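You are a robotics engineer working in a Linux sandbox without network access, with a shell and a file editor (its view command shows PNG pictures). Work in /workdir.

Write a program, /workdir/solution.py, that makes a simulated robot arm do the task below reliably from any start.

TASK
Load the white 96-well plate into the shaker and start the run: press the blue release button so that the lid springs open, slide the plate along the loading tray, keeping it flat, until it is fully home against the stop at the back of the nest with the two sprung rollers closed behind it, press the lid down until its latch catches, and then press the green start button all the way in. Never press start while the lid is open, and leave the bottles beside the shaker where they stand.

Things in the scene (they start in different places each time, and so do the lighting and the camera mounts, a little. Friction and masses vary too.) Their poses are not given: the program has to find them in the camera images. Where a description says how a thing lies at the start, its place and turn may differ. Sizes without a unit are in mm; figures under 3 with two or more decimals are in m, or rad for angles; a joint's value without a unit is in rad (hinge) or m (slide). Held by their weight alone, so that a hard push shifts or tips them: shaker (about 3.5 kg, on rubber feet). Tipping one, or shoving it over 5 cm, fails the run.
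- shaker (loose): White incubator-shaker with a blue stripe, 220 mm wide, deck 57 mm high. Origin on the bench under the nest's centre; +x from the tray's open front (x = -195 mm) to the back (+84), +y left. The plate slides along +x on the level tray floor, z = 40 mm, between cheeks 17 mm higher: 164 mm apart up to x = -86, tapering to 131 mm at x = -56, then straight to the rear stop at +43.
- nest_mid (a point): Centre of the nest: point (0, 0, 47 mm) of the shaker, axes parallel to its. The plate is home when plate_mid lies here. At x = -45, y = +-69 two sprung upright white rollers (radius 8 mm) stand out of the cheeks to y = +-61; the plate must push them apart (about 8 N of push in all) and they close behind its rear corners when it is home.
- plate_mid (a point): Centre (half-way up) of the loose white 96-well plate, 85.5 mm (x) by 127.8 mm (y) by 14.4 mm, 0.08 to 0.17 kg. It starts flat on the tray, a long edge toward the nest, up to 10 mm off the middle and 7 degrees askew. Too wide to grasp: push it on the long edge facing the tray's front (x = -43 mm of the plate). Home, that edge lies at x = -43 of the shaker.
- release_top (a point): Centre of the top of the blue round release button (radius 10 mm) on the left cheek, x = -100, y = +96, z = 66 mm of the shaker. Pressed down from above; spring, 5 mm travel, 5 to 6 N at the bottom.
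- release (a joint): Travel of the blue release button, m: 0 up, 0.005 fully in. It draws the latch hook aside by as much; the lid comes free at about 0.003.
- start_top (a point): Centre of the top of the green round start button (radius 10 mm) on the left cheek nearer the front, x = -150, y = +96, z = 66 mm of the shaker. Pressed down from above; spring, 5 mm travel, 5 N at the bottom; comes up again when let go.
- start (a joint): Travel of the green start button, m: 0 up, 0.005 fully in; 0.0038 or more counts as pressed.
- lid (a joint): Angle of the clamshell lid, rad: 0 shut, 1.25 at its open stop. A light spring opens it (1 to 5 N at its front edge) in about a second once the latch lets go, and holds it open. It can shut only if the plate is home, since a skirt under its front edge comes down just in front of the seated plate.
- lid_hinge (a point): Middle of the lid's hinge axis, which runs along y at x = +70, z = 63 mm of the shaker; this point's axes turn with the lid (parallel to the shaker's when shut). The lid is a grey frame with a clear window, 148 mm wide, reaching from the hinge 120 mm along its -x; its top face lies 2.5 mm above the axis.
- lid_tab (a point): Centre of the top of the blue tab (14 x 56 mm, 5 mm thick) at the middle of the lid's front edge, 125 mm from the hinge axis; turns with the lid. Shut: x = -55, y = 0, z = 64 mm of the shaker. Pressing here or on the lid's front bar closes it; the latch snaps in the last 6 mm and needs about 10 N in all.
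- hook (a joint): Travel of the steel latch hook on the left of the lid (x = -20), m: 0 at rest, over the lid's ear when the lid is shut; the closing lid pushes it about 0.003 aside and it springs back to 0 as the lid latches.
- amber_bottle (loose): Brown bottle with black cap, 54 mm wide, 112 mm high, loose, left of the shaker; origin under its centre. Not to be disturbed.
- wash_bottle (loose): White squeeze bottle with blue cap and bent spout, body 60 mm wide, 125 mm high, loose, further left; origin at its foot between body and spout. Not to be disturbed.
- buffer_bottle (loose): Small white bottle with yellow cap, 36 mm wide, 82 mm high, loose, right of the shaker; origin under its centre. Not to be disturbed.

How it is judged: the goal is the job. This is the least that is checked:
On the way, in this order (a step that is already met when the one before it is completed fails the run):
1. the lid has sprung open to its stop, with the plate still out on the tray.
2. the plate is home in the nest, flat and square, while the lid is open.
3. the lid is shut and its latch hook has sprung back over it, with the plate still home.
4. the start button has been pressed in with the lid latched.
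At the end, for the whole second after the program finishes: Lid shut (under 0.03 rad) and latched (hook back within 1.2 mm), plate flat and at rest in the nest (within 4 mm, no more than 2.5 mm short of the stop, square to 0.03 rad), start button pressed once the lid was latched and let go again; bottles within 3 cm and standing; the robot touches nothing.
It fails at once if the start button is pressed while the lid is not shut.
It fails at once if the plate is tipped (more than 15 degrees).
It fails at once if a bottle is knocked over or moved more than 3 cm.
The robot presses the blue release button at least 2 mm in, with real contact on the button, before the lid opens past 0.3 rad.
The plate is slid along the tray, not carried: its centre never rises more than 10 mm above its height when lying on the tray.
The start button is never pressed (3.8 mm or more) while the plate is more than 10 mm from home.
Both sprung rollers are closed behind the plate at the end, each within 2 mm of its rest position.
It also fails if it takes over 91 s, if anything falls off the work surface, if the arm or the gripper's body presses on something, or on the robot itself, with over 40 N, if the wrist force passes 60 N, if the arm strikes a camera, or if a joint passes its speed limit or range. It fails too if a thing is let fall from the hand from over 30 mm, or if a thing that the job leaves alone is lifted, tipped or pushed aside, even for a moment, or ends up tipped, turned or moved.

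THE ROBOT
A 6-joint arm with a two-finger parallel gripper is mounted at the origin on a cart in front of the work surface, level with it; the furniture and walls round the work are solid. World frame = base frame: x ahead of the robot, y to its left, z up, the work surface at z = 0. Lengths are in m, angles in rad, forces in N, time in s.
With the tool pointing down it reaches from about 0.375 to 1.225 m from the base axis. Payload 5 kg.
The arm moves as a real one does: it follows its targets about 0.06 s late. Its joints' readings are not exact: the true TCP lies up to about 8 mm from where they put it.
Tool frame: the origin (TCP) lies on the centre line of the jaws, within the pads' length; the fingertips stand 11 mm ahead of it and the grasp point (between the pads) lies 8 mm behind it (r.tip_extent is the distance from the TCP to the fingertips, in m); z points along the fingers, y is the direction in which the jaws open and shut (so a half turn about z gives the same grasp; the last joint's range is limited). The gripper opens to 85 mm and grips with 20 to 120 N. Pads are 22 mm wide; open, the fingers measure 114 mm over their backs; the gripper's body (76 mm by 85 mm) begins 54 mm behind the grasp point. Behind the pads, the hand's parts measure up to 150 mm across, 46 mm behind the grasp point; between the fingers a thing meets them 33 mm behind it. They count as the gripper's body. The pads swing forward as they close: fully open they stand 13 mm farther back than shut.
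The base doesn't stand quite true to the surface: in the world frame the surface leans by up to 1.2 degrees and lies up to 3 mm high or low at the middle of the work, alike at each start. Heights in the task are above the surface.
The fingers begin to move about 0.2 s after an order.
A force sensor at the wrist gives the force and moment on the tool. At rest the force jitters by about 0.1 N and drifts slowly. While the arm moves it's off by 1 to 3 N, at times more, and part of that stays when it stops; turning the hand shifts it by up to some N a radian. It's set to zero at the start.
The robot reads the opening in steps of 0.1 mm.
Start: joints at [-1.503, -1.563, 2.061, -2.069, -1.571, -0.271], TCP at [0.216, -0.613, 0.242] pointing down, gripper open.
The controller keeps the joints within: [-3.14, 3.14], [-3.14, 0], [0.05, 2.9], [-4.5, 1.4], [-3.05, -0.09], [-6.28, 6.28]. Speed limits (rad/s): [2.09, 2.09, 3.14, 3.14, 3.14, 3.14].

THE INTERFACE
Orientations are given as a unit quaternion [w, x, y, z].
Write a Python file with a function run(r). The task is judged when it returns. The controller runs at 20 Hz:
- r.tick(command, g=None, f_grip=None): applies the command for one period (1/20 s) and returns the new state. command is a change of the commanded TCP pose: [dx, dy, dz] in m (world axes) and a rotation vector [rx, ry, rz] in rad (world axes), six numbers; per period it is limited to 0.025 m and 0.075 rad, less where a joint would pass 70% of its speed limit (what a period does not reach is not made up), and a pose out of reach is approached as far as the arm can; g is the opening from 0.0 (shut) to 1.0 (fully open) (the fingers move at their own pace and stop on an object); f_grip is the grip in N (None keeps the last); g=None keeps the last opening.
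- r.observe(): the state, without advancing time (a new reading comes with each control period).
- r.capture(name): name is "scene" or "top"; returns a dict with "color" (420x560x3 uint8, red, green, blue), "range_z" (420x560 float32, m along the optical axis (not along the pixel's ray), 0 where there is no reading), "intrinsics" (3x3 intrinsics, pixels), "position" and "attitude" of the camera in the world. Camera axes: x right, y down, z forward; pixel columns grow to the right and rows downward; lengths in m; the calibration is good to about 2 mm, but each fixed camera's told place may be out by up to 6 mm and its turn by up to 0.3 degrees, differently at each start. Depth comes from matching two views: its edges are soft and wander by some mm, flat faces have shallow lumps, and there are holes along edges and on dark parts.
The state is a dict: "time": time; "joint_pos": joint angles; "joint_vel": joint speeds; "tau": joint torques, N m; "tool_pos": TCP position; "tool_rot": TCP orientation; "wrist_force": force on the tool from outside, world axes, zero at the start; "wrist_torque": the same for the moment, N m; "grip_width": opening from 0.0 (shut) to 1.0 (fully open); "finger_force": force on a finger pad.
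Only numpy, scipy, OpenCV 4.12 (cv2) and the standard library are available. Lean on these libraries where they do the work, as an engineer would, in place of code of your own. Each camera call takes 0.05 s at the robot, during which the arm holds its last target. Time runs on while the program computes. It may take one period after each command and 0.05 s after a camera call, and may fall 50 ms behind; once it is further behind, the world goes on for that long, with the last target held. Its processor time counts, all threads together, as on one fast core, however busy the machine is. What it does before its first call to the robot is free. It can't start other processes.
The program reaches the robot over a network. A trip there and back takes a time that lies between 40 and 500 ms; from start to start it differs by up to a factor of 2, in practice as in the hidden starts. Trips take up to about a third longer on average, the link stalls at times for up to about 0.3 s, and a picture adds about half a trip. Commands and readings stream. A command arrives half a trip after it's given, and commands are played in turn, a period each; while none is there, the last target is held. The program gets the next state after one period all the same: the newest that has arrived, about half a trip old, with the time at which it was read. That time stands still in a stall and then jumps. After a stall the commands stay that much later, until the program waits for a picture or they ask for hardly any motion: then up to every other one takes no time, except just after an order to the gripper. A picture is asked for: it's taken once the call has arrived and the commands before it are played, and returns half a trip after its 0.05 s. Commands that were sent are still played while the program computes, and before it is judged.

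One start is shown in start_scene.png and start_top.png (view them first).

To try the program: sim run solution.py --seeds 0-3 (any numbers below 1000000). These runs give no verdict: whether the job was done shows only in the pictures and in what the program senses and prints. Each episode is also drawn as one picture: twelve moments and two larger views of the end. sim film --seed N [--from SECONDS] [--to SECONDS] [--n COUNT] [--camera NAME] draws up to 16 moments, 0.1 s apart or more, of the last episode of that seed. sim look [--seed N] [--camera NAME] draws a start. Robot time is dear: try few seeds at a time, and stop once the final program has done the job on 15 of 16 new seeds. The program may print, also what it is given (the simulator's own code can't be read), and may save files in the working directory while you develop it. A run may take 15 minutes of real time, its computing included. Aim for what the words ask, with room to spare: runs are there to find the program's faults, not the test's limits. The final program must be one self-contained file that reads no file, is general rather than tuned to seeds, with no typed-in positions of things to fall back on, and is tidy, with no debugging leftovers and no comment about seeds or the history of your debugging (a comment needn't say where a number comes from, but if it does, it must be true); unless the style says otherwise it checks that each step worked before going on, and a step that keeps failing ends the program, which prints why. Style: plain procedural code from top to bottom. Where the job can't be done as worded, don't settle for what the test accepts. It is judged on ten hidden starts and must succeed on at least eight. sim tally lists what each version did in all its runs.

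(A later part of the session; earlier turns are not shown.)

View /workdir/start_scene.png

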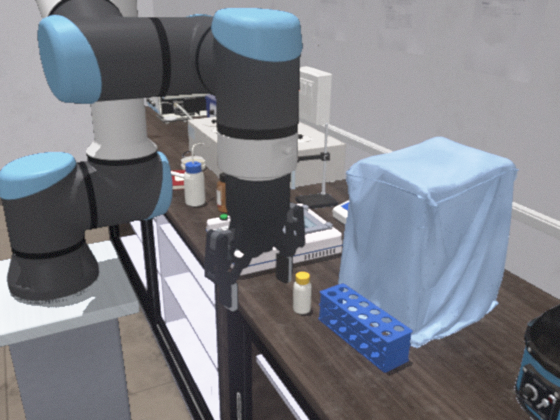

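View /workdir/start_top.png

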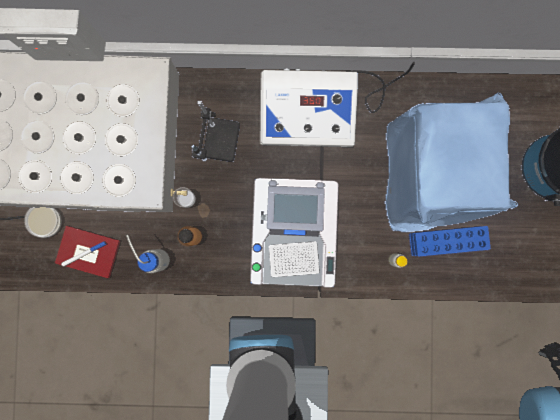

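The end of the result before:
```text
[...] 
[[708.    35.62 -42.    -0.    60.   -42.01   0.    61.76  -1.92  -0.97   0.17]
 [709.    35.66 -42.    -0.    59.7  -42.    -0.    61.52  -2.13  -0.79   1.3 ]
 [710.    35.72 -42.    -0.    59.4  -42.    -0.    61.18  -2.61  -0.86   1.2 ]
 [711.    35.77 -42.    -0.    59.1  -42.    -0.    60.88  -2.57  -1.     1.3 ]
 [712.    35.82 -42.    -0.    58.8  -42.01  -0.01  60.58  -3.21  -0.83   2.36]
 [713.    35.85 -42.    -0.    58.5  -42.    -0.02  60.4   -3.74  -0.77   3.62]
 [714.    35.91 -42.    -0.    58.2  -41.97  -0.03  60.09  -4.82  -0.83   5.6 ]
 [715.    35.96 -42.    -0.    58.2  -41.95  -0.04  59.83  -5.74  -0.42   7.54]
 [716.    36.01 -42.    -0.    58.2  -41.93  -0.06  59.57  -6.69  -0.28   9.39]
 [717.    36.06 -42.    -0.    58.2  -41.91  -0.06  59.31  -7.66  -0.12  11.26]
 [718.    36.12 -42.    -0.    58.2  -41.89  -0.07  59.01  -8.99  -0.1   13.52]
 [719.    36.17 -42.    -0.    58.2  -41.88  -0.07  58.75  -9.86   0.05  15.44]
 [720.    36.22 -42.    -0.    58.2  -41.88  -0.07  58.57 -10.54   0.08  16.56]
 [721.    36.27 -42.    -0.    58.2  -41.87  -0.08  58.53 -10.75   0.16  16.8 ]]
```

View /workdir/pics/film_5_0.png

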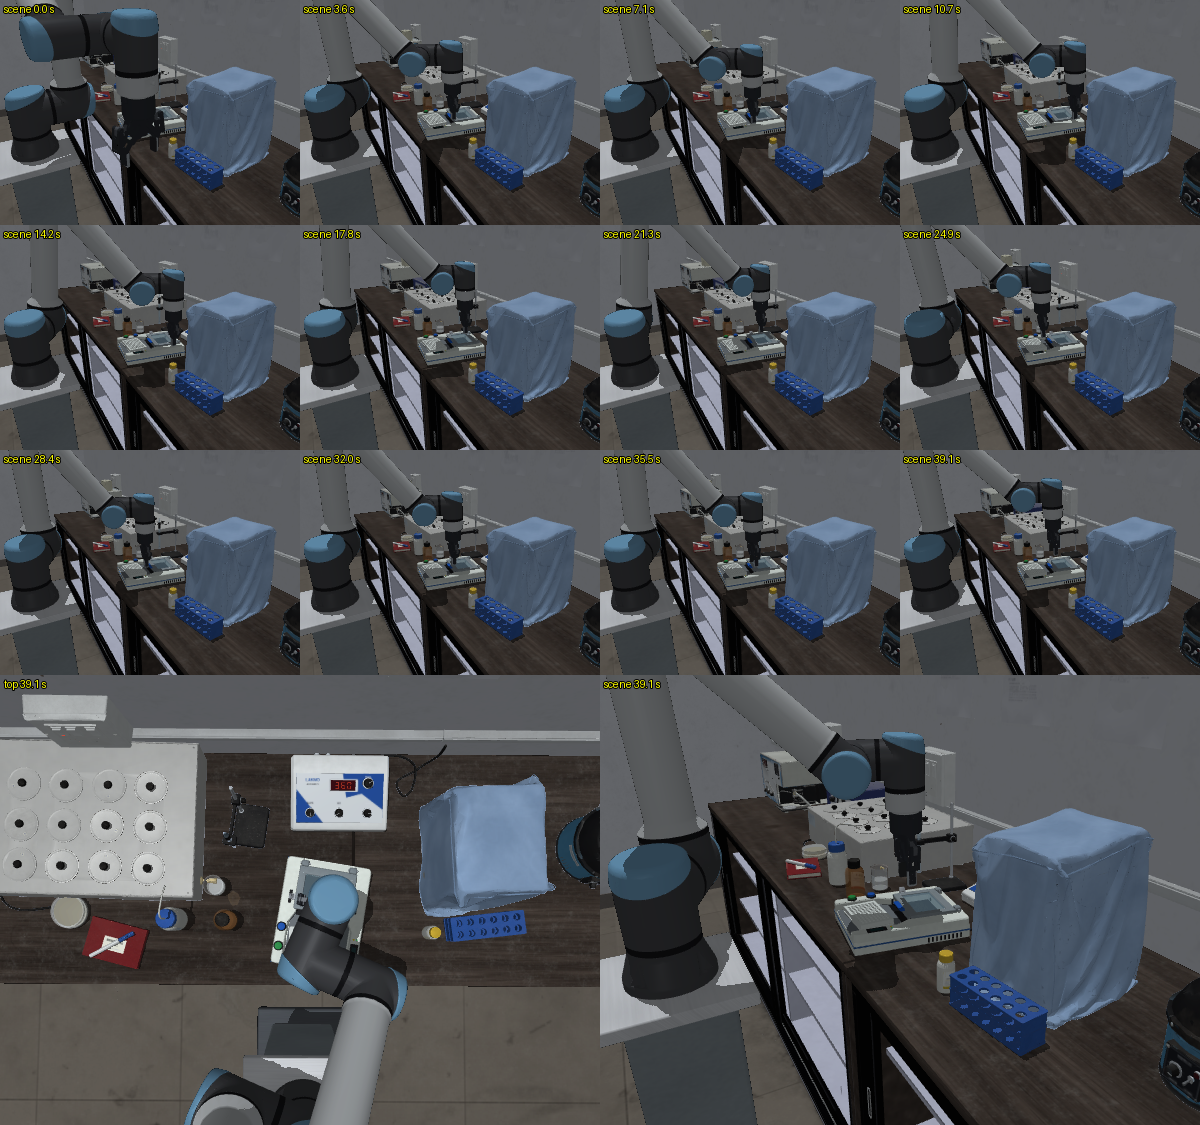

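```bash
cd /workdir; cat > solution.py <<'E'
"""Load the 96-well plate into the shaker, latch the lid and press start.

The top camera finds the shaker and the plate. Camera and arm disagree by up to a
button's radius, so three light touches on the shut lid then place the shaker in
the arm's own readings. Lengths are in m, in the shaker's frame unless stated.
"""
import itertools

import cv2
import numpy as np
from scipy.spatial.transform import Rotation

# Shaker and plate
RELEASE_TOP = np.array([-0.100, 0.096, 0.066])
START_TOP = np.array([-0.150, 0.096, 0.066])
BUTTON_TRAVEL = 0.005
HINGE = np.array([0.070, 0.0, 0.063])
LID_OPEN = 1.25
LID_BAR = np.array([-0.047, 0.0, 0.0655])  # on top of the shut lid's front bar
TAB_TOP = np.array([-0.055, 0.0, 0.064])
TAB_FRONT_X = -0.062
TAB_SIDE_Y = -0.028
TRAY_Z = 0.040
TAPER_END_X = -0.056
PLATE_SIZE = np.array([0.0855, 0.1278, 0.0144])
HOME_EDGE_X = -0.043
ABOVE_TRAY = np.array([-0.140, 0.0, 0.140])
BLUE, GREEN = (98, 125), (50, 88)  # OpenCV hue ranges

# Hand: it points down throughout, with the jaws along the shaker's y
TOOL_DOWN = Rotation.from_rotvec([np.pi, 0.0, 0.0])
TIP_HALF_X = 0.011
TIP_HALF_Y = 0.006  # jaws shut
PUSH_OPENING = 0.7
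PUSH_HALF_SPAN = 0.037  # from the centre line to the back of a fingertip at that opening
PUSH_TIP_RISE = 0.005  # how far the fingertips draw back at that opening

# Motion
PERIOD = 0.05
SPEED, ACCELERATION, TURN_SPEED = 0.4, 1.2, 1.0
SEARCH = 0.020  # largest expected sideways disagreement between camera and arm
TOUCH_FORCE = 3.0
ATTEMPTS = 3
X, Y, Z = np.eye(3)


# ---------------------------------------------------------------- geometry

def rotation(quat):
    return Rotation.from_quat(quat, scalar_first=True)


def to_world(frame, points):
    return frame["pos"] + frame["rot"].apply(points)


def to_frame(frame, points):
    return frame["rot"].inv().apply(points - frame["pos"])


def on_lid(point, angle):
    """Where a point of the shut lid lies when the lid stands at the angle."""
    return HINGE + Rotation.from_rotvec(angle * Y).apply(point - HINGE)


# ------------------------------------------------------------------ vision

def pixel_rays(shot, pixels):
    """World directions through (column, row) pixels, per unit of optical depth."""
    homogeneous = np.c_[pixels, np.ones(len(pixels))]
    return homogeneous @ (rotation(shot["attitude"]).as_matrix() @ np.linalg.inv(shot["intrinsics"])).T


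def bench_normal(shot):
    """The work surface's upward normal, from a plane fitted to the depth image."""
    rows, cols = 3 * np.array(np.nonzero(shot["range_z"][::3, ::3]))
    points = shot["position"] + pixel_rays(shot, np.c_[cols, rows]) * shot["range_z"][rows, cols, None]
    normal, centre = Z, np.zeros(3)
    for band in (0.030, 0.015, 0.008, 0.008):
        near = points[np.abs((points - centre) @ normal) < band]
        normal, centre = np.linalg.eigh(np.cov(near.T))[1][:, 0], near.mean(axis=0)
    return normal * np.sign(normal[2])


def colour_marks(shot, hues, plane_point, normal):
    """Centres of the button- or tab-sized patches of a colour, cast onto a world plane."""
    hsv = cv2.cvtColor(shot["color"], cv2.COLOR_RGB2HSV)
    mask = cv2.inRange(hsv, (hues[0], 100, 60), (hues[1], 255, 255))
    _, _, stats, centres = cv2.connectedComponentsWithStats(mask)
    area = stats[:, cv2.CC_STAT_AREA]
    rays = pixel_rays(shot, centres[(area > 15) & (area < 220)])
    return shot["position"] + rays * ((plane_point - shot["position"]) @ normal / (rays @ normal))[:, None]


def find_shaker(shot):
    """The shaker's frame that best fits the two buttons and the shut lid's tab, or None."""
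    normal = bench_normal(shot)
    under_camera = shot["position"] * [1, 1, 0]
    model = np.array([START_TOP, RELEASE_TOP, TAB_TOP])
    candidates = [colour_marks(shot, hues, under_camera + height * normal, normal)
                  for hues, height in zip((GREEN, BLUE, BLUE), model[:, 2])]
    frame, least_misfit = None, 0.006
    for marks in map(np.array, itertools.product(*candidates)):
        if not 0.04 < np.linalg.norm(marks[1] - marks[0]) < 0.06:
            continue
        rot, misfit = Rotation.align_vectors(marks - marks.mean(axis=0), model - model.mean(axis=0))
        if misfit < least_misfit and rot.apply(Z) @ normal > 0.99:
            frame = {"pos": marks.mean(axis=0) - rot.apply(model.mean(axis=0)), "rot": rot}
            least_misfit = misfit
    return frame


def find_plate(shot, frame):
    """The plate's centre (x, y) on the tray and its skew, or None."""
    cell, corner = 0.001, np.array([-0.191, -0.078])
    xs, ys = np.meshgrid(np.arange(corner[0], -0.072, cell), np.arange(corner[1], 0.0785, cell))
    grid = np.c_[xs.ravel(), ys.ravel(), np.full(xs.size, TRAY_Z + PLATE_SIZE[2])]
    camera = {"pos": shot["position"], "rot": rotation(shot["attitude"])}
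    pixels = to_frame(camera, to_world(frame, grid)) @ shot["intrinsics"].T
    pixels = (pixels[:, :2] / pixels[:, 2:]).reshape(*xs.shape, 2).astype(np.float32)
    tray = cv2.remap(cv2.cvtColor(shot["color"], cv2.COLOR_RGB2GRAY), pixels, None, cv2.INTER_LINEAR)

    # White on grey: fill the wells in, then drop any slivers of the white cheeks.
    _, mask = cv2.threshold(tray, 0, 255, cv2.THRESH_BINARY + cv2.THRESH_OTSU)
    outlines, _ = cv2.findContours(mask, cv2.RETR_EXTERNAL, cv2.CHAIN_APPROX_SIMPLE)
    cv2.drawContours(mask, outlines, -1, 255, cv2.FILLED)
    disc = cv2.getStructuringElement(cv2.MORPH_ELLIPSE, (21, 21))
    mask = cv2.morphologyEx(mask, cv2.MORPH_OPEN, disc, borderType=cv2.BORDER_CONSTANT, borderValue=0)
    if not mask.any():
        return None
    centre, size, degrees = cv2.minAreaRect(cv2.findNonZero(mask))
    if np.abs(cell * np.sort(size) - PLATE_SIZE[:2]).max() > 0.008:
        return None
    return corner + cell * np.array(centre), np.radians((degrees + 45) % 90 - 45)


def survey(r):
    """The shaker's frame and the plate's place, as the top camera sees them."""
    for _ in range(ATTEMPTS):
        shot = r.capture("top")
        frame = find_shaker(shot)
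        plate = find_plate(shot, frame) if frame else None
        if plate:
            return frame, plate
    raise RuntimeError("the plate was not found on the tray" if frame else "the shaker was not found")


def lid_seen_at(r, frame, angle):
    """Whether the top camera shows the lid's tab where it belongs at the angle."""
    expected = to_world(frame, on_lid(TAB_TOP, angle))
    for _ in range(ATTEMPTS):
        marks = colour_marks(r.capture("top"), BLUE, expected, Z)
        if np.any(np.linalg.norm(marks - expected, axis=1) < 0.010):
            return True
    return False


# ------------------------------------------------------------------ motion
# "arm" holds the robot, the commanded TCP pose (world) and the shaker's frame. Targets
# are for the tip: the point where the fingertips meet when the jaws are shut.

def tcp_for(arm, tip):
    return to_world(arm["shaker"], tip + arm["robot"].tip_extent * Z)


def tip_for(arm, tcp):
    return to_frame(arm["shaker"], tcp) - arm["robot"].tip_extent * Z


def step(arm, pos, rot):
    """Command a world TCP pose for one period and return the newest state."""
    command = np.r_[pos - arm["pos"], (rot * arm["rot"].inv()).as_rotvec()]
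    arm["pos"], arm["rot"] = pos, rot
    return arm["robot"].tick(command)


def set_jaws(arm, opening):
    arm["robot"].tick(np.zeros(6), g=opening)
    arm["opening"] = opening


def settle(arm):
    """Wait, clear of contact, until arm and jaws have caught up with their commands."""
    arrived = 0
    for _ in range(60):
        state = step(arm, arm["pos"], arm["rot"])
        arrived += (np.linalg.norm(state["tool_pos"] - arm["pos"]) < 0.0005
                    and abs(state["grip_width"] - arm["opening"]) < 0.05)
        if arrived == 3:
            return state
    raise RuntimeError("the arm did not reach its target")


def move(arm, *tips):
    """Move through free space to each tip position in turn, in smooth straight lines."""
    for tip in tips:
        pos, rot = arm["pos"], arm["rot"]
        shift = tcp_for(arm, tip) - pos
        turn = (arm["shaker"]["rot"] * TOOL_DOWN * rot.inv()).as_rotvec()
        distance = np.linalg.norm(shift)
        duration = max(1.5 * distance / SPEED, np.sqrt(6 * distance / ACCELERATION),
                       1.5 * np.linalg.norm(turn) / TURN_SPEED)
        for u in np.linspace(0, 1, int(duration / PERIOD) + 2)[1:]:
            share = u * u * (3 - 2 * u)
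            step(arm, pos + share * shift, Rotation.from_rotvec(share * turn) * rot)


def line(start, end, speed):
    """Tip positions along a straight line, one per period."""
    return np.linspace(start, end, int(np.linalg.norm(end - start) / (speed * PERIOD)) + 2)[1:]


def follow(arm, path, rest_force, limit, lead):
    """Follow tip positions until the force passes the limit; return the tip and the force.

    Readings come late, so the command waits whenever it is more than "lead" ahead of
    them. That bounds how hard a contact gets, however slow or stalled the link is.
    """
    sent = waited = 0
    while True:
        state = arm["robot"].observe()
        force = np.linalg.norm(state["wrist_force"] - rest_force)
        if force > limit or waited * PERIOD > 2.0:
            break
        if np.linalg.norm(arm["pos"] - state["tool_pos"]) > lead:
            step(arm, arm["pos"], arm["rot"])
            waited += 1
        elif sent < len(path):
            step(arm, tcp_for(arm, path[sent]), arm["rot"])
            sent, waited = sent + 1, 0
        else:
            break
    return tip_for(arm, state["tool_pos"]), force


# ------------------------------------------------------------------- steps

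def touch_off(arm, contact, direction, search, name):
    """Feel for a face that the tip should meet at "contact"; shift the shaker's frame to agree."""
    start, end = contact - search * direction, contact + search * direction
    move(arm, start)
    rest_force = settle(arm)["wrist_force"]
    tip, force = follow(arm, line(start, end, 0.007), rest_force, TOUCH_FORCE, lead=0.0013)
    if force <= TOUCH_FORCE:
        raise RuntimeError(f"{name} was not felt where the camera put it")
    error = (tip - contact) @ direction
    arm["shaker"]["pos"] = to_world(arm["shaker"], error * direction)
    print(f"felt {name} {1000 * error:+.1f} mm on from where it was seen")
    move(arm, contact - 0.004 * direction)


def touch_off_shaker(arm):
    """Correct the shaker's z, x and y on the lid, which gives far more than the deck does."""
    top = LID_BAR + 0.007 * X
    move(arm, top + 0.035 * Z)
    touch_off(arm, top, -Z, 0.015, "the lid's top")

    height = TAB_TOP[2] - 0.004
    front = np.array([TAB_FRONT_X - TIP_HALF_X, 0.0, height])
    move(arm, front - SEARCH * X + 0.012 * Z)
    touch_off(arm, front, X, SEARCH, "the tab's front")

    side = np.array([front[0] + 0.008, TAB_SIDE_Y - TIP_HALF_Y, height])
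    move(arm, side - SEARCH * Y - 0.012 * X)
    touch_off(arm, side, Y, SEARCH, "the tab's side")
    move(arm, side + [-0.010, -0.004, 0.025])


def press_button(arm, top, name):
    """Press a button and let it go; return whether it was felt to bottom out."""
    bottom_force = 9.0
    above, start = top + 0.025 * Z, top + 0.002 * Z
    move(arm, above, start)
    rest_force = settle(arm)["wrist_force"]
    path = line(start, top - (BUTTON_TRAVEL + 0.003) * Z, 0.003)
    tip, force = follow(arm, path, rest_force, bottom_force, lead=0.0006)
    move(arm, above)
    depth = top[2] - tip[2]
    print(f"pressed {name} {1000 * depth:.1f} mm in with {force:.1f} N")
    return force > bottom_force and depth > BUTTON_TRAVEL - 0.0008


def lid_stands_at(arm, seen, aside, angle):
    """Take the arm out of the top camera's view, look at the lid and come back."""
    move(arm, ABOVE_TRAY, aside)
    settle(arm)
    result = lid_seen_at(arm["robot"], seen, angle)
    move(arm, ABOVE_TRAY)
    return result


def push_plate_home(arm, centre, skew):
    """Slide the plate to the stop with two spread fingers, which keep it square."""
    stop_force = 16.0
    height = TRAY_Z + 0.004 - PUSH_TIP_RISE
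    home = np.array([HOME_EDGE_X - TIP_HALF_X, 0.0, height])
    behind = np.array([centre[0] - PLATE_SIZE[0] / 2 - TIP_HALF_X, centre[1], height])
    start = behind - (0.005 + PUSH_HALF_SPAN * abs(skew)) * X
    # The plate is steered onto the middle before its leading edge leaves the taper.
    centred = np.array([TAPER_END_X - 0.004 - PLATE_SIZE[0] - TIP_HALF_X, 0.0, height])
    entered, nearly_home = centred + 0.020 * X, home - 0.008 * X

    set_jaws(arm, PUSH_OPENING)
    over = start + (PLATE_SIZE[2] - 0.001) * Z
    move(arm, start + 0.040 * Z)
    settle(arm)
    move(arm, over)
    rest_force = settle(arm)["wrist_force"]
    _, force = follow(arm, line(over, start, 0.007), rest_force, TOUCH_FORCE, lead=0.001)
    if force > TOUCH_FORCE:
        raise RuntimeError("the fingers found no room behind the plate")

    path = np.vstack([line(start, behind, 0.015), line(behind, centred, 0.015),
                      line(centred, entered, 0.012), line(entered, nearly_home, 0.030)])
    for _ in range(ATTEMPTS):
        tip, force = follow(arm, path, rest_force, stop_force, lead=0.008)
        if force <= stop_force:
            last_part = line(nearly_home, home + 0.005 * X, 0.005)
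            tip, force = follow(arm, last_part, rest_force, stop_force, lead=0.0025)
        short = home[0] - tip[0]
        print(f"pushed the plate to {1000 * short:+.1f} mm before the stop with {force:.1f} N")
        back = np.array([tip[0] - 0.006, 0.0, height])
        move(arm, back)
        if force > stop_force / 2 and short < 0.0015:
            move(arm, back + 0.030 * Z)
            return
        rest_force = settle(arm)["wrist_force"]
        path = line(back, nearly_home, 0.012)
        stop_force += 3.0
    raise RuntimeError("the plate would not slide home")


def press_lid_shut(arm):
    """Reach over the open lid, lead it down its arc and press it onto the latch."""
    arc = np.array([on_lid(LID_BAR, angle) + TIP_HALF_X * X for angle in np.linspace(LID_OPEN + 0.1, 0.08, 70)])
    clear_z = on_lid(TAB_TOP, LID_OPEN)[2] + 0.030
    set_jaws(arm, 0.0)
    move(arm, np.array([-0.065, 0.0, clear_z]), np.array([arc[0, 0], 0.0, clear_z]), arc[0])
    rest_force = settle(arm)["wrist_force"]
    limit = 22.0
    tip, force = follow(arm, arc, rest_force, limit, lead=0.015)
    if force <= limit:
        shut = LID_BAR + TIP_HALF_X * X
        tip, force = follow(arm, line(arc[-1], shut - 0.002 * Z, 0.006), rest_force, limit, lead=0.0013)
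        for _ in range(8):  # time for the hook to spring back
            step(arm, arm["pos"], arm["rot"])
    print(f"pressed the lid to {1000 * (tip[2] - LID_BAR[2]):+.1f} mm above shut with {force:.1f} N")
    move(arm, tip + 0.030 * Z)


def load_and_start(arm):
    seen, (plate_centre, plate_skew) = survey(arm["robot"])
    arm["shaker"] = dict(seen)
    aside = (tip_for(arm, arm["pos"]) + ABOVE_TRAY) / 2
    set_jaws(arm, 0.0)
    move(arm, ABOVE_TRAY)
    touch_off_shaker(arm)

    for _ in range(ATTEMPTS):
        press_button(arm, RELEASE_TOP, "release")
        if lid_stands_at(arm, seen, aside, LID_OPEN):
            break
    else:
        raise RuntimeError("the lid did not spring open")

    push_plate_home(arm, plate_centre, plate_skew)

    for _ in range(ATTEMPTS):
        press_lid_shut(arm)
        if lid_stands_at(arm, seen, aside, 0.0):
            break
    else:
        raise RuntimeError("the lid did not latch")

    for _ in range(ATTEMPTS):
        if press_button(arm, START_TOP, "start"):
            break
    else:
        raise RuntimeError("the start button did not go all the way in")
    move(arm, ABOVE_TRAY)
    settle(arm)


def run(r):
    state = r.observe()
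    arm = {"robot": r, "pos": state["tool_pos"], "rot": rotation(state["tool_rot"])}
    try:
        load_and_start(arm)
        print("done: plate home, lid latched, start pressed")
    except RuntimeError as reason:
        print(f"stopped: {reason}")
E
cat > tail.py <<'E'

_run=run
class _R:
    def __init__(s,r): s.r=r; s.tip_extent=r.tip_extent; s.log=[]; s.shots=[]; s.arm=None
    def observe(s): return s.r.observe()
    def capture(s,n):
        c=s.r.capture(n); s.shots.append(c); return c
    def tick(s,c,g=None):
        import sys
        st=s.r.tick(c,g); a=_A[0]
        s.log.append((_PH[0],np.r_[st['time'],tip_for(a,a['pos'])*1e3,tip_for(a,st['tool_pos'])*1e3,a['shaker']['rot'].inv().apply(st['wrist_force']),st['grip_width'],st['joint_pos'][2]]))
        return st
_A=[None];_PH=['']
def _wrap(n):
    f=globals()[n]
    def g(arm,*a,**k):
        _A[0]=arm; _PH[0]=n+(':'+a[-1] if a and isinstance(a[-1],str) else '')
        if n=='push_plate_home': print('plate',a[0]*1e3,np.degrees(a[1]),'shaker',arm['shaker']['pos'].round(3),arm['shaker']['rot'].as_euler('xyz',degrees=True).round(1))
        return f(arm,*a,**k)
    globals()[n]=g
for _n in ('load_and_start','touch_off','press_button','lid_stands_at','push_plate_home','press_lid_shut'): _wrap(_n)
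def run(r):
    import pickle
    R=_R(r); _run(R)
    n='data/r_%d.pkl'%int(R.shots[0]['position'][0]*1e6); print(n, r.observe()['time'])
    pickle.dump((R.log,R.shots),open(n,'wb'))
E
python3 -c "
from solution import *
import glob,pickle,time
for f in sorted(glob.glob('data/g_*')):
  for c in pickle.load(open(f,'rb'))['top'][:2]:
    t=time.time();fr=find_shaker(c);p=find_plate(c,fr);print(fr['pos'],p and (p[0],np.degrees(p[1])),time.time()-t)
print(on_lid(TAB_TOP,1.25))
"
```

```text
[ 0.61888252 -0.0944804   0.00161812] (array([-0.12934949, -0.00468866]), np.float64(-2.6025543212890625)) 0.07494831085205078
[ 0.61884916 -0.09465979  0.00167317] (array([-0.12923484, -0.00463605]), np.float64(-2.3859405517578125)) 0.02213764190673828
[ 5.83984596e-01 -1.69346107e-02  4.48851522e-04] (array([-0.135, -0.002]), np.float64(0.0)) 0.023827791213989258
[ 5.83929634e-01 -1.70454751e-02  4.38004631e-04] (array([-0.135, -0.002]), np.float64(0.0)) 0.025166034698486328
[ 0.58185421 -0.05169682  0.00104801] (array([-0.13109556,  0.00931229]), np.float64(6.709836959838867)) 0.020412921905517578
[ 0.58208379 -0.05141588  0.00109447] (array([-0.13117445,  0.00934526]), np.float64(6.581944942474365)) 0.01941514015197754
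[ 0.58823061 -0.07369786  0.00140982] (array([-0.13897763, -0.00080018]), np.float64(-4.267890930175781)) 0.03104257583618164
[ 0.58825511 -0.07369299  0.00144213] (array([-0.1389804 , -0.00083729]), np.float64(-4.267890930175781)) 0.022949695587158203
[0.03153369 0.         0.1819384 ]
```

```bash
cd /workdir; cat solution.py tail.py > dev.py; sim run dev.py --seeds 0
```

```text
seed 0: ran (60.58 s)
  peaks (forces smoothed over 0.04 s; joint_speed as a share of its limit): {'wrist_N': 25.52, 'joint_speed': 0.42}
  printed:
    felt the lid's top +0.2 mm on from where it was seen
    felt the tab's front -8.5 mm on from where it was seen
    felt the tab's side +2.5 mm on from where it was seen
    pressed release 5.0 mm in with 13.4 N
    plate [-131.09556198    9.31228638] 6.709836959838867 shaker [ 0.574 -0.048  0.001] [-0.7 -0.2 -9.6]
    pushed the plate to +0.2 mm before the stop with 16.0 N
    pressed the lid to -0.8 mm above shut with 10.1 N
    pressed start 5.2 mm in with 11.1 N
    done: plate home, lid latched, start pressed
    data/r_487736.pkl 59.1333
seed 0 drawn, picture: /workdir/pics/film_6_0.png
1 run
```

View /workdir/pics/film_6_0.png

```bash
cd /workdir; cat > lg.py <<'E'
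import pickle,sys,numpy as np
np.set_printoptions(precision=1,suppress=True,linewidth=200)
log,shots=pickle.load(open(sys.argv[1],'rb'))
for spec in sys.argv[2:]:
    n,k=spec.split('/'); T=np.array([v for p,v in log if n in p]); print(n)
    for v in T[::int(k)]:
        if np.linalg.norm(v[7:10]-T[0,7:10])>0: print('%.2f'%v[0],v[1:10])
E
python3 lg.py data/r_487736.pkl release/3 push/4 press_lid/3 start/3
cat > sh.py <<'E'
import pickle,sys,numpy as np,cv2
rows=[]
for f in sys.argv[1:]:
    log,shots=pickle.load(open(f,'rb'))
    rows.append(np.vstack([cv2.resize(c['color'][150:310,220:370,::-1],None,fx=3,fy=3,interpolation=cv2.INTER_CUBIC) for c in (shots[0],shots[1],shots[-1])]))
cv2.imwrite('pics/a.png',np.hstack(rows))
E
python3 sh.py data/r_487736.pkl
```

View /workdir/pics/a.png

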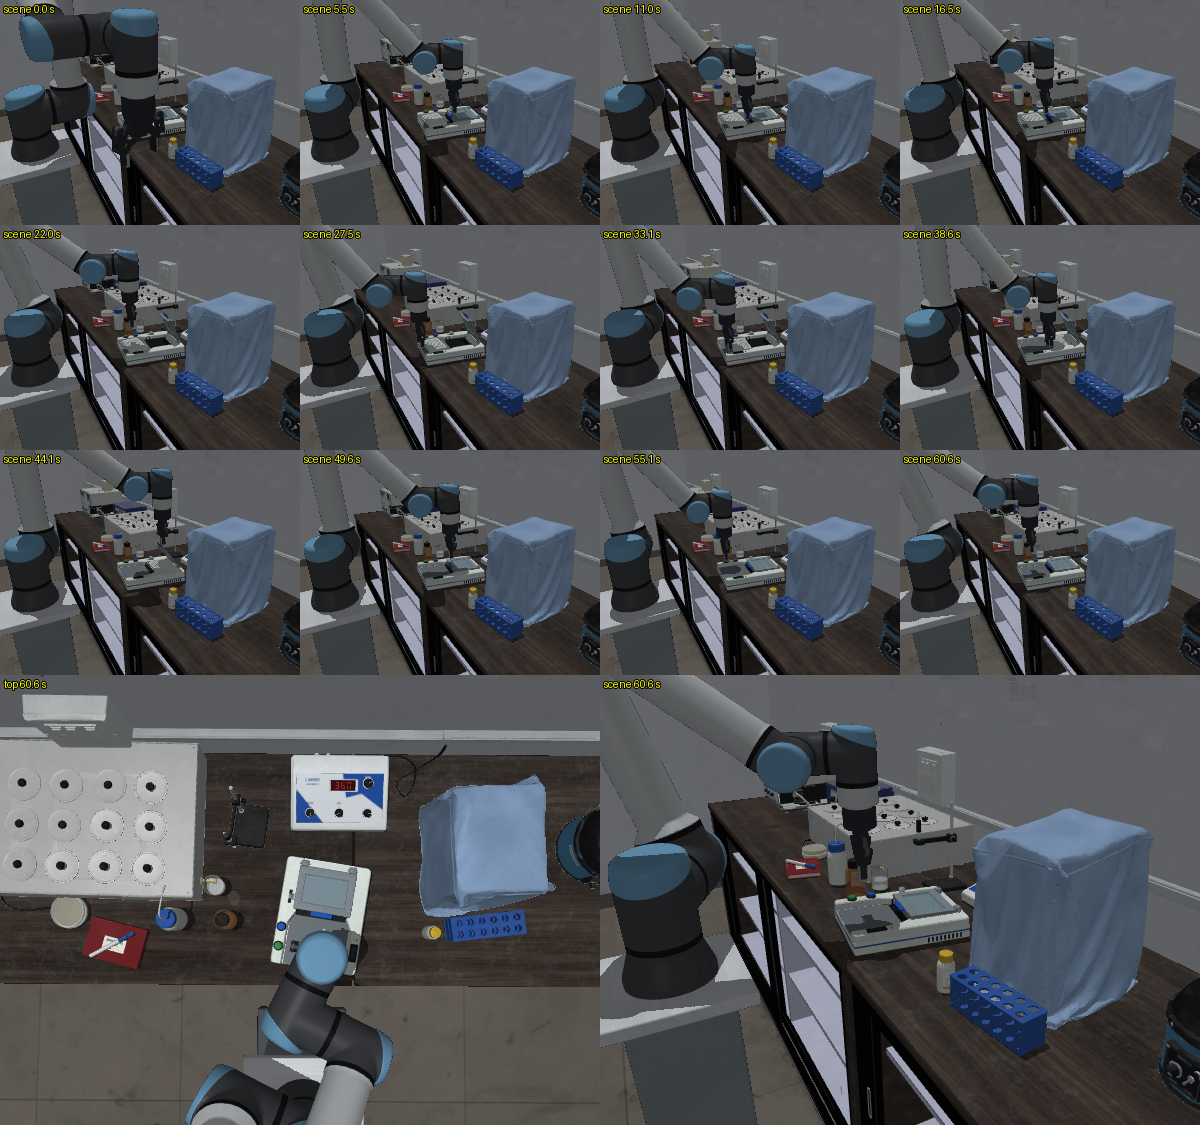

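```text
release
16.30 [-78.5 -19.2  85.8 -74.7 -37.7  85.   -1.7  -1.8   0.5]
16.40 [-84.2  11.4  87.2 -75.8 -32.7  85.4  -2.1  -2.8   0.1]
16.62 [-90.8  46.6  88.8 -81.1  -4.6  86.5  -1.3  -3.8  -0.4]
16.76 [-96.5  77.2  90.2 -86.9  26.3  87.9  -2.1  -0.7   0.2]
16.92 [-99.8  94.7  90.9 -93.7  62.3  89.5  -1.9  -0.3  -0.4]
17.04 [-100.    96.    86.4  -97.8   84.3   90.5   -2.    -0.7    0.7]
17.21 [-100.    96.    72.6 -100.    96.    90.6   -1.8   -0.5    0.3]
17.37 [-100.    96.    68.   -99.8   96.    80.    -1.8   -1.1   -0.2]
17.52 [-100.    96.    68.  -100.2   96.    68.8   -1.8   -0.5   -1.4]
17.67 [-100.    96.    68.  -100.1   96.    67.9   -1.9   -1.1    0.1]
17.82 [-100.    96.    67.6 -100.    96.    68.    -2.    -1.    -0. ]
17.97 [-100.    96.    67.3 -100.    96.    67.7   -1.9   -1.    -0. ]
18.10 [-100.    96.    66.8 -100.    96.    67.3   -1.7   -1.    -0.2]
18.27 [-100.    96.    66.4 -100.    96.    66.9   -1.8   -0.8   -0.2]
18.38 [-100.    96.    65.9 -100.    96.    66.6   -1.9   -0.8    0.2]
18.56 [-100.    96.    65.8 -100.    96.    66.1   -2.9   -1.     2.1]
18.72 [-100.    96.    65.3 -100.    96.    65.9   -2.9   -0.9    2.3]
18.87 [-100.    96.    64.9 -100.    96.    65.4   -3.    -0.9    2.5]
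19.00 [-100.    96.    64.4 -100.    96.    65.    -3.3   -1.3    2.8]
19.16 [-100.    96.    64.1 -100.    96.    64.6   -3.5   -1.     3.2]
19.32 [-100.    96.    63.8 -100.    96.    64.3   -3.6   -1.     3.2]
19.45 [-100.    96.    63.4 -100.    96.    63.9   -3.8   -0.9    3.7]
19.62 [-100.    96.    63.1 -100.    96.    63.5   -3.8   -0.8    4.1]
19.77 [-100.    96.    62.6 -100.    96.    63.2   -3.5   -0.8    3.2]
19.92 [-100.    96.    62.3 -100.    96.    62.8   -3.9   -1.     4.1]
20.07 [-100.    96.    61.9 -100.    96.    62.4   -3.9   -0.9    4.3]
20.20 [-100.    96.    61.6 -100.    96.    62.1   -4.1   -1.     4.8]
20.36 [-100.    96.    61.1 -100.    96.    61.8   -4.6   -0.7    4.9]
20.50 [-100.    96.    60.8 -100.    96.    61.4   -4.4   -0.9    5.1]
20.65 [-100.    96.    60.5 -100.    96.    61.1   -5.8   -0.8    8.1]
20.82 [-100.    96.    65.2  -99.9   96.    60.8  -10.9   -0.7   17.3]
20.95 [-100.    96.    81.3 -100.1   96.    62.5   -2.5   -0.8    3.3]
21.11 [-100.    96.    91.  -100.1   96.    76.1   -0.9   -0.8    0.3]
push
25.44 [-152.2    2.1  126.2 -143.1  -14.7  142.    -1.7    0.5   -0.6]
25.66 [-176.3    6.2   99.1 -140.2    0.2  139.8   -1.4   -0.6    0.4]
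25.78 [-193.3    9.2   80.  -145.     0.8  134.3   -1.    -0.5    0.9]
26.06 [-194.2    9.3   79.  -175.9    6.2   99.6   -2.5   -1.4    0.3]
26.24 [-194.2    9.3   79.  -192.5    9.1   81.    -3.3   -0.9   -0.8]
26.46 [-194.2    9.3   77.9 -194.2    9.3   78.9   -1.9   -0.9    0.2]
26.65 [-194.2    9.3   60.8 -194.     9.3   77.9   -1.7   -0.8    1.2]
26.85 [-194.2    9.3   52.4 -194.1    9.3   62.1   -2.9   -1.    -0.4]
26.92 [-194.2    9.3   52.4 -194.2    9.3   56.4   -1.9   -0.6   -0.8]
27.27 [-194.2    9.3   52.4 -194.2    9.3   52.4   -1.8   -0.7    0.2]
27.47 [-194.2    9.3   51.4 -194.2    9.3   52.2   -1.8   -0.8    0.3]
27.67 [-194.2    9.3   50.3 -194.2    9.3   51.2   -2.    -0.9    0.1]
27.87 [-194.2    9.3   49.3 -194.2    9.3   50.2   -1.9   -1.2    0.2]
28.06 [-194.2    9.3   48.3 -194.2    9.3   49.2   -1.6   -0.9    0.4]
28.25 [-194.2    9.3   47.2 -194.2    9.3   48.2   -1.8   -1.    -0.1]
28.42 [-194.2    9.3   46.2 -194.2    9.3   47.3   -2.1   -0.8    0.3]
28.42 [-194.2    9.3   46.2 -194.2    9.3   47.3   -2.1   -0.8    0.3]
28.87 [-194.2    9.3   45.2 -194.2    9.3   46.2   -1.6   -0.6    0.2]
29.06 [-194.2    9.3   44.5 -194.2    9.3   45.4   -1.8   -0.7    0.2]
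29.25 [-194.2    9.3   43.5 -194.2    9.3   44.4   -2.1   -0.8    0.1]
29.47 [-194.2    9.3   42.4 -194.2    9.3   43.4   -1.8   -0.7    0.3]
29.66 [-194.2    9.3   41.7 -194.2    9.3   42.4   -1.7   -1.    -0.2]
29.87 [-194.2    9.3   40.7 -194.2    9.3   41.6   -1.8   -0.9    0.1]
30.07 [-194.2    9.3   39.7 -194.2    9.3   40.6   -1.7   -0.9    0.1]
30.15 [-194.2    9.3   39.  -194.2    9.3   40.3   -1.9   -1.1    0.3]
30.47 [-192.7    9.3   39.  -194.2    9.3   39.1   -1.6   -0.8   -0.1]
30.67 [-189.9    9.3   39.  -192.3    9.3   39.    -1.9   -1.     0.2]
30.87 [-187.     9.3   39.  -189.6    9.3   39.    -2.3   -0.8    0.3]
31.07 [-184.1    9.1   39.  -186.7    9.3   39.    -2.2   -0.8    0.2]
31.27 [-181.3    8.1   39.  -183.9    9.    39.    -2.    -0.6   -0.3]
31.44 [-178.5    7.2   39.  -181.4    8.2   39.    -2.2   -0.8    0.3]
31.67 [-175.6    6.3   39.  -178.2    7.1   39.    -2.1   -0.7    0. ]
31.82 [-172.8    5.4   39.  -176.1    6.4   39.    -1.9   -0.6    0.2]
32.07 [-170.     4.4   39.  -173.5    5.6   39.    -2.    -0.7    0.1]
32.26 [-167.1    3.5   39.  -171.5    4.9   39.    -2.1   -0.6   -0.3]
32.46 [-164.3    2.6   39.  -168.6    4.    39.    -2.4   -0.6    0.4]
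32.66 [-161.5    1.6   39.  -165.8    3.1   39.    -2.    -0.9    0.1]
32.87 [-158.6    0.7   39.  -162.8    2.1   39.    -2.    -0.8    0.2]
33.07 [-155.9   -0.    39.  -160.     1.2   39.    -2.2   -0.7    0.3]
33.27 [-153.6    0.    39.  -157.2    0.2   39.    -1.8   -0.7    0.3]
33.47 [-151.2   -0.    39.  -154.7    0.    39.    -2.4   -0.9    0.6]
33.65 [-148.9    0.    39.  -152.5    0.    39.    -2.    -0.8    0.4]
33.87 [-146.5    0.    39.  -150.     0.    39.    -2.9   -0.4    0.4]
34.05 [-144.1    0.    39.  -147.9    0.1   38.9   -2.9   -0.5    0.2]
34.27 [-141.8   -0.    39.  -145.3    0.    39.    -2.1   -0.7    0. ]
34.39 [-139.4    0.    39.  -143.8    0.    39.    -2.5   -0.8    0.1]
34.66 [-137.1    0.    39.  -141.5    0.1   38.6  -11.    -0.8    4.6]
34.87 [-132.    -0.    39.  -138.7    0.1   38.7   -5.6   -0.2   -0.5]
35.07 [-127.6   -0.    39.  -135.2    0.1   38.8   -3.8   -0.4   -0.8]
35.26 [-121.6    0.    39.  -129.4    0.1   38.8   -3.7   -0.8   -0.4]
35.45 [-115.6    0.    39.  -123.7    0.1   38.8   -4.    -0.6   -0.5]
35.66 [-111.2    0.    39.  -117.5    0.1   38.8   -3.6   -0.2   -0.6]
35.85 [-105.2    0.    39.  -111.8    0.1   38.8   -3.9   -0.2   -0.7]
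36.06 [ -99.2    0.    39.  -105.6    0.1   38.8   -3.8    0.1   -0.3]
36.27 [-93.3  -0.   39.  -99.4   0.1  38.8  -4.6   0.2   0.1]
36.46 [-87.3  -0.   39.  -93.7   0.1  38.8  -4.3   0.2   0.4]
36.65 [-81.4   0.   39.  -88.    0.1  38.8  -4.4   0.1   0.1]
36.86 [-75.4   0.   39.  -81.7   0.1  38.8  -4.6   0.    0.7]
37.06 [-69.4   0.   39.  -75.8   0.1  38.8  -4.1   0.3   0.5]
37.25 [-63.5  -0.   39.  -70.1   0.1  38.8  -4.4   0.1   0.6]
37.47 [-62.    0.   39.  -63.6   0.1  38.8  -4.6   0.6   0.4]
37.65 [-61.    0.   39.  -62.2   0.1  38.8  -4.5  -0.2   1. ]
37.87 [-60.   -0.   39.  -61.3   0.1  38.8  -4.6   0.1   0.8]
38.07 [-59.    0.   39.  -60.2   0.1  38.8  -4.1   0.3   0.2]
38.25 [-58.    0.   39.  -59.3   0.1  38.9  -3.5  -0.4  -0.3]
38.47 [-57.   -0.   39.  -58.1   0.   38.9  -1.8  -1.    0.1]
38.66 [-56.    0.   39.  -57.1   0.   39.   -3.9  -1.    1. ]
38.81 [-55.    0.   39.  -56.5  -0.   38.9  -5.3  -2.2   0.8]
39.06 [-54.   -0.   39.  -55.6  -0.   38.9  -4.1  -1.9   0.3]
39.26 [-53.    0.   39.  -54.6  -0.   38.9  -6.1  -1.8   1.8]
39.46 [-52.    0.   39.  -54.3   0.1  38.6 -13.7  -2.5   5.5]
39.67 [-57.2   0.   39.  -53.9   0.1  38.3 -23.   -4.8  11.2]
39.87 [-60.2  -0.   43.7 -54.6   0.   38.5  -1.3  -0.8  -0. ]
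40.06 [-60.2  -0.   64.3 -60.3   0.1  39.4  -2.1  -0.6  -0.8]
press_lid
40.37 [-60.6   0.   80.8 -60.1  -0.   65.8  -2.   -0.8   1.1]
40.51 [-61.6   0.  109.8 -60.1  -0.   69.8  -1.5  -1.   -0.5]
40.67 [-62.8   0.  146.8 -61.    0.   84.2  -1.3  -1.5  -1.6]
40.81 [-64.   -0.  182.1 -61.8   0.  113.   -1.7  -1.5  -0.5]
40.97 [-64.8  -0.  206.5 -62.9  -0.  152.2  -1.4  -1.6  -0.3]
41.12 [-63.6   0.  211.9 -63.9  -0.  186.6  -2.6  -0.5   0.9]
41.26 [-45.8  -0.  211.9 -64.5  -0.1 207.8  -1.5  -1.    1.3]
41.42 [-15.    0.  211.9 -61.6   0.  212.2  -3.   -1.   -0.5]
41.57 [ 19.    0.  211.9 -41.7   0.  212.   -2.2  -1.7   0.4]
41.70 [ 46.5   0.  211.9 -13.8   0.  212.   -1.5  -1.5  -0.2]
41.86 [ 57.8   0.  211.9  21.8  -0.  212.   -2.3  -1.3   0.4]
42.02 [ 57.8   0.  203.1  49.1  -0.1 211.9  -0.1  -0.6  -0.6]
42.17 [ 57.8  -0.  186.6  58.   -0.1 211.3  -1.3  -1.1   0.9]
42.32 [ 57.8   0.  177.7  58.1  -0.1 200.9  -1.4  -1.3   0.6]
42.44 [ 57.8   0.  177.7  57.8  -0.  187.   -2.1  -1.2   0.1]
42.62 [ 57.8   0.  177.7  57.6   0.  177.4  -1.7  -0.8  -0.4]
42.75 [ 57.8   0.  177.7  57.8   0.  177.6  -2.   -0.8  -0.1]
42.90 [ 51.5  -0.  176.3  57.8   0.  177.7  -1.8  -0.7   0.1]
43.07 [ 45.3  -0.  174.5  52.7  -0.  176.6  -1.7  -0.6   0.3]
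43.21 [ 39.2  -0.  172.3  46.8   0.  174.9  -1.9  -1.    0.1]
43.36 [ 33.2  -0.  169.8  41.1  -0.  173.   -1.2  -0.7   0.2]
43.52 [ 27.4   0.  167.   34.7  -0.  170.5  -1.2  -1.3   0.3]
43.65 [ 21.8   0.  163.9  29.5  -0.  168.1  -1.3  -1.4   0.5]
43.82 [ 16.3  -0.  160.5  23.2  -0.1 164.8  -1.1  -1.2   0.9]
43.88 [ 11.   -0.  156.8  21.   -0.  163.5  -1.   -1.8   0.9]
44.12 [  5.9  -0.  152.8  14.   -0.  159.   -0.7  -1.1   1.3]
44.25 [  1.1   0.  148.5   9.8  -0.  155.9  -1.2  -1.2   0.9]
44.41 [ -3.5   0.  144.    4.5  -0.  151.5  -2.1  -1.2   0.7]
44.57 [ -7.8  -0.  139.2  -0.6  -0.  146.9  -1.9  -1.1   0.9]
44.71 [-11.9  -0.  134.2  -4.8  -0.  142.6  -1.6  -1.5   0.9]
44.85 [-15.7  -0.  128.9  -8.8  -0.  138.   -2.   -0.7   1.2]
45.02 [-19.2  -0.  123.5 -13.3  -0.  132.3  -1.7  -1.3   1.7]
45.16 [-22.4   0.  117.9 -16.8  -0.  127.3  -2.2  -1.4   1.3]
45.32 [-25.2  -0.  112.1 -20.3  -0.  121.5  -2.1  -0.9   0.9]
45.47 [-27.8   0.  106.1 -23.4  -0.  115.8  -2.4  -1.5   1.1]
45.56 [-30.   -0.  100.1 -25.1  -0.  112.2  -2.5  -1.8   1.3]
45.77 [-31.3   0.   96.  -28.5  -0.  104.3  -2.5  -1.1   1.2]
45.90 [-32.9  -0.   89.7 -30.1  -0.   99.6  -2.4  -1.4   1.3]
46.05 [-34.2  -0.   83.4 -32.   -0.   93.3  -2.5  -1.6   1.1]
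46.22 [-35.2  -0.   77.  -33.7  -0.   86.3  -2.3  -1.4   1.6]
46.37 [-35.4  -0.   74.8 -34.8  -0.   80.   -4.3  -1.3   3.9]
46.50 [-35.4  -0.   74.8 -35.4  -0.   75.1  -1.5  -1.3   0.1]
46.67 [-35.5   0.   73.9 -35.4  -0.   74.8  -2.   -1.1   0.7]
46.82 [-35.5   0.   73.1 -35.4  -0.   74.1  -3.2  -1.    2.4]
46.95 [-35.6   0.   72.2 -35.5  -0.   73.3  -3.4  -1.    2.2]
47.10 [-35.6  -0.   71.3 -35.6  -0.   72.4  -3.6  -1.    2.7]
47.26 [-35.6   0.   70.7 -35.6  -0.   71.6  -3.6  -1.2   2.5]
47.42 [-35.7  -0.   69.8 -35.7  -0.   70.8  -3.8  -1.1   2.7]
47.57 [-35.7  -0.   68.9 -35.8  -0.   69.9  -4.1  -1.1   2.5]
47.72 [-35.8  -0.   68.  -35.8  -0.   69.   -4.1  -1.1   2.4]
47.87 [-35.8   0.   67.1 -35.9  -0.   68.2  -4.   -1.4   2.4]
48.02 [-35.9   0.   66.2 -35.9  -0.   67.3  -4.   -1.1   2.5]
48.17 [-35.9   0.   65.3 -35.9   0.   66.4  -2.9  -1.2   1.1]
48.32 [-36.   -0.   64.4 -35.9  -0.   65.5  -4.2  -1.1   3.4]
48.47 [-36.   -0.   63.5 -35.9  -0.   64.7  -6.6  -0.3   9. ]
48.62 [-36.   -0.   63.5 -35.9  -0.   64.   -9.4  -0.3  14.7]
48.76 [-36.   -0.   63.5 -35.9  -0.   63.8 -10.1   0.   15.6]
48.90 [-36.   -0.   64.8 -35.9  -0.   63.8 -10.3   0.1  15.7]
49.07 [-35.9  -0.   79.1 -35.9  -0.   64.3  -7.   -0.4  11.1]
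49.22 [-35.9  -0.   93.4 -36.2   0.   74.8  -2.3  -0.1  -0.6]
start
0.36 [-265.3 -610.2  223.  -266.7 -617.1  223.9   -0.    -0.6    0.1]
0.50 [-261.2 -590.6  220.3 -265.8 -612.9  223.4   -0.2   -0.8    0.1]
0.66 [-255.  -560.2  216.2 -262.1 -595.   220.9   -0.7   -0.6    0.2]
0.80 [-246.9 -520.7  210.8 -256.6 -568.3  217.3   -0.9   -0.4   -0.3]
0.96 [-237.3 -474.   204.4 -248.4 -528.5  211.9   -1.3   -1.4   -0.1]
1.11 [-226.6 -421.9  197.4 -240.1 -488.3  206.5   -0.5   -0.7    0.2]
1.26 [-215.2 -366.1  189.8 -229.7 -437.7  199.6   -1.1   -0.3   -0.1]
1.41 [-203.3 -308.6  182.  -218.4 -382.8  192.1   -1.1    0.6   -0.6]
1.54 [-191.5 -251.   174.1 -208.  -332.1  185.2   -1.5    0.6   -0.1]
1.69 [-180.1 -195.3  166.5 -196.1 -274.3  177.3   -1.    -0.7   -0.6]
1.87 [-169.4 -143.1  159.5 -182.6 -208.4  168.4   -0.6   -0.6    0.1]
2.02 [-159.8  -96.4  153.1 -171.7 -155.3  161.2   -1.2   -0.6    0.1]
2.16 [-151.7  -57.   147.7 -162.4 -109.7  154.9   -2.2   -0.4   -0.5]
2.32 [-145.4  -26.5  143.6 -153.5  -65.8  149.    -2.     0.5    1.1]
2.47 [-141.4   -6.9  140.9 -146.8  -33.1  144.5   -1.6    0.    -0. ]
2.60 [-140.     0.   140.  -142.7  -12.7  141.7   -1.8   -0.7   -0.2]
2.77 [-129.6    0.   135.9 -140.2   -0.6  140.1   -1.6    0.2   -0.4]
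2.90 [-104.8    0.   126.1 -135.     0.1  138.    -2.6   -1.2    0.6]
3.07 [ -75.2    0.   114.4 -111.4    0.   128.9   -2.5   -0.6    0.4]
3.20 [-50.4   0.  104.6 -85.6  -0.  118.6  -2.   -1.5  -0.1]
3.37 [-40.    0.  100.5 -55.6  -0.1 106.7  -1.1  -1.6  -0.3]
53.40 [-141.    10.   134.9 -140.3   -1.1  140.1   -1.7   -0.1   -0.2]
53.55 [-143.5   33.8  122.8 -140.4    6.4  136.9   -1.4   -2.6    0.1]
53.69 [-146.5   62.2  108.2 -142.5   25.9  126.9   -1.3   -0.4    0.2]
53.85 [-149.    86.    96.1 -145.7   55.4  111.8   -1.4   -1.    -0.1]
54.00 [-150.    96.    91.  -148.5   81.    98.6   -2.1   -0.    -0.5]
54.14 [-150.    96.    81.9 -150.1   94.6   91.6   -1.8   -0.6   -0.5]
54.30 [-150.    96.    69.3 -149.8   96.1   85.2   -1.2   -0.9    0.8]
54.44 [-150.    96.    68.  -150.    96.    72.4   -1.6   -0.5   -0.7]
54.58 [-150.    96.    68.  -150.2   96.    67.8   -1.9   -1.     0.1]
54.75 [-150.    96.    67.7 -150.    96.    68.    -1.9   -0.9    0.1]
54.90 [-150.    96.    67.3 -150.    96.    67.8   -1.7   -0.7    0.1]
55.05 [-150.    96.    66.8 -150.    96.    67.4   -2.2   -1.    -0.1]
55.20 [-150.    96.    66.5 -150.    96.    66.9   -1.8   -0.9    0. ]
55.33 [-150.    96.    66.1 -150.    96.    66.6   -1.7   -0.9    0.1]
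55.50 [-150.    96.    65.8 -150.    96.    66.2   -1.7   -1.     0.1]
55.65 [-150.    96.    65.3 -150.    96.    65.9   -2.5   -0.9    1.3]
55.79 [-150.    96.    65.  -150.    96.    65.5   -2.7   -1.     1.7]
55.94 [-150.    96.    64.6 -150.    96.    65.1   -2.7   -0.8    1.8]
56.09 [-150.    96.    64.3 -150.    96.    64.7   -3.    -1.1    2.1]
56.24 [-150.    96.    63.8 -150.    96.    64.3   -3.    -1.     2.4]
56.40 [-150.    96.    63.5 -150.    96.    64.    -3.3   -1.     2.6]
56.55 [-150.    96.    63.1 -150.    96.    63.7   -3.1   -1.     2.9]
56.67 [-150.    96.    62.8 -150.    96.    63.3   -3.5   -0.8    3.1]
56.85 [-150.    96.    62.3 -150.    96.    62.8   -3.6   -1.     3.5]
56.98 [-150.    96.    62.  -150.    96.    62.6   -3.8   -0.8    4. ]
57.15 [-150.    96.    61.6 -150.    96.    62.1   -4.    -0.7    4. ]
57.29 [-150.    96.    61.3 -150.    96.    61.8   -4.    -0.8    4.6]
57.44 [-150.    96.    60.8 -150.    96.    61.4   -4.3   -0.7    4.8]
57.60 [-150.    96.    60.5 -150.    96.    61.    -4.4   -0.9    4.7]
57.75 [-150.    96.    61.6 -149.9   96.    60.8   -7.9   -0.5   11.7]
57.88 [-150.    96.    75.6 -149.9   96.    60.7   -9.9   -0.5   14.6]
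58.05 [-150.    96.    89.7 -150.2   96.    71.4   -1.3   -1.4    0.2]
58.20 [-149.5   91.3   93.4 -149.9   96.    87.1   -2.    -1.2    1. ]
58.35 [-147.4   71.1  103.7 -149.7   93.5   92.4   -1.5    0.6    0.3]
58.50 [-144.5   43.2  117.9 -148.1   76.9  100.7   -2.1   -0.7   -0.2]
58.63 [-141.8   16.8  131.4 -145.6   53.3  112.7   -2.4   -0.3    0.1]
58.79 [-140.1    1.2  139.4 -142.4   24.1  127.7   -2.    -1.5    1.1]
58.95 [-140.    -0.   140.  -140.2    3.8  138.2   -1.5   -2.     0.3]
59.08 [-140.    -0.   140.  -139.8   -0.2  140.2   -1.8   -1.2    0.3]
```

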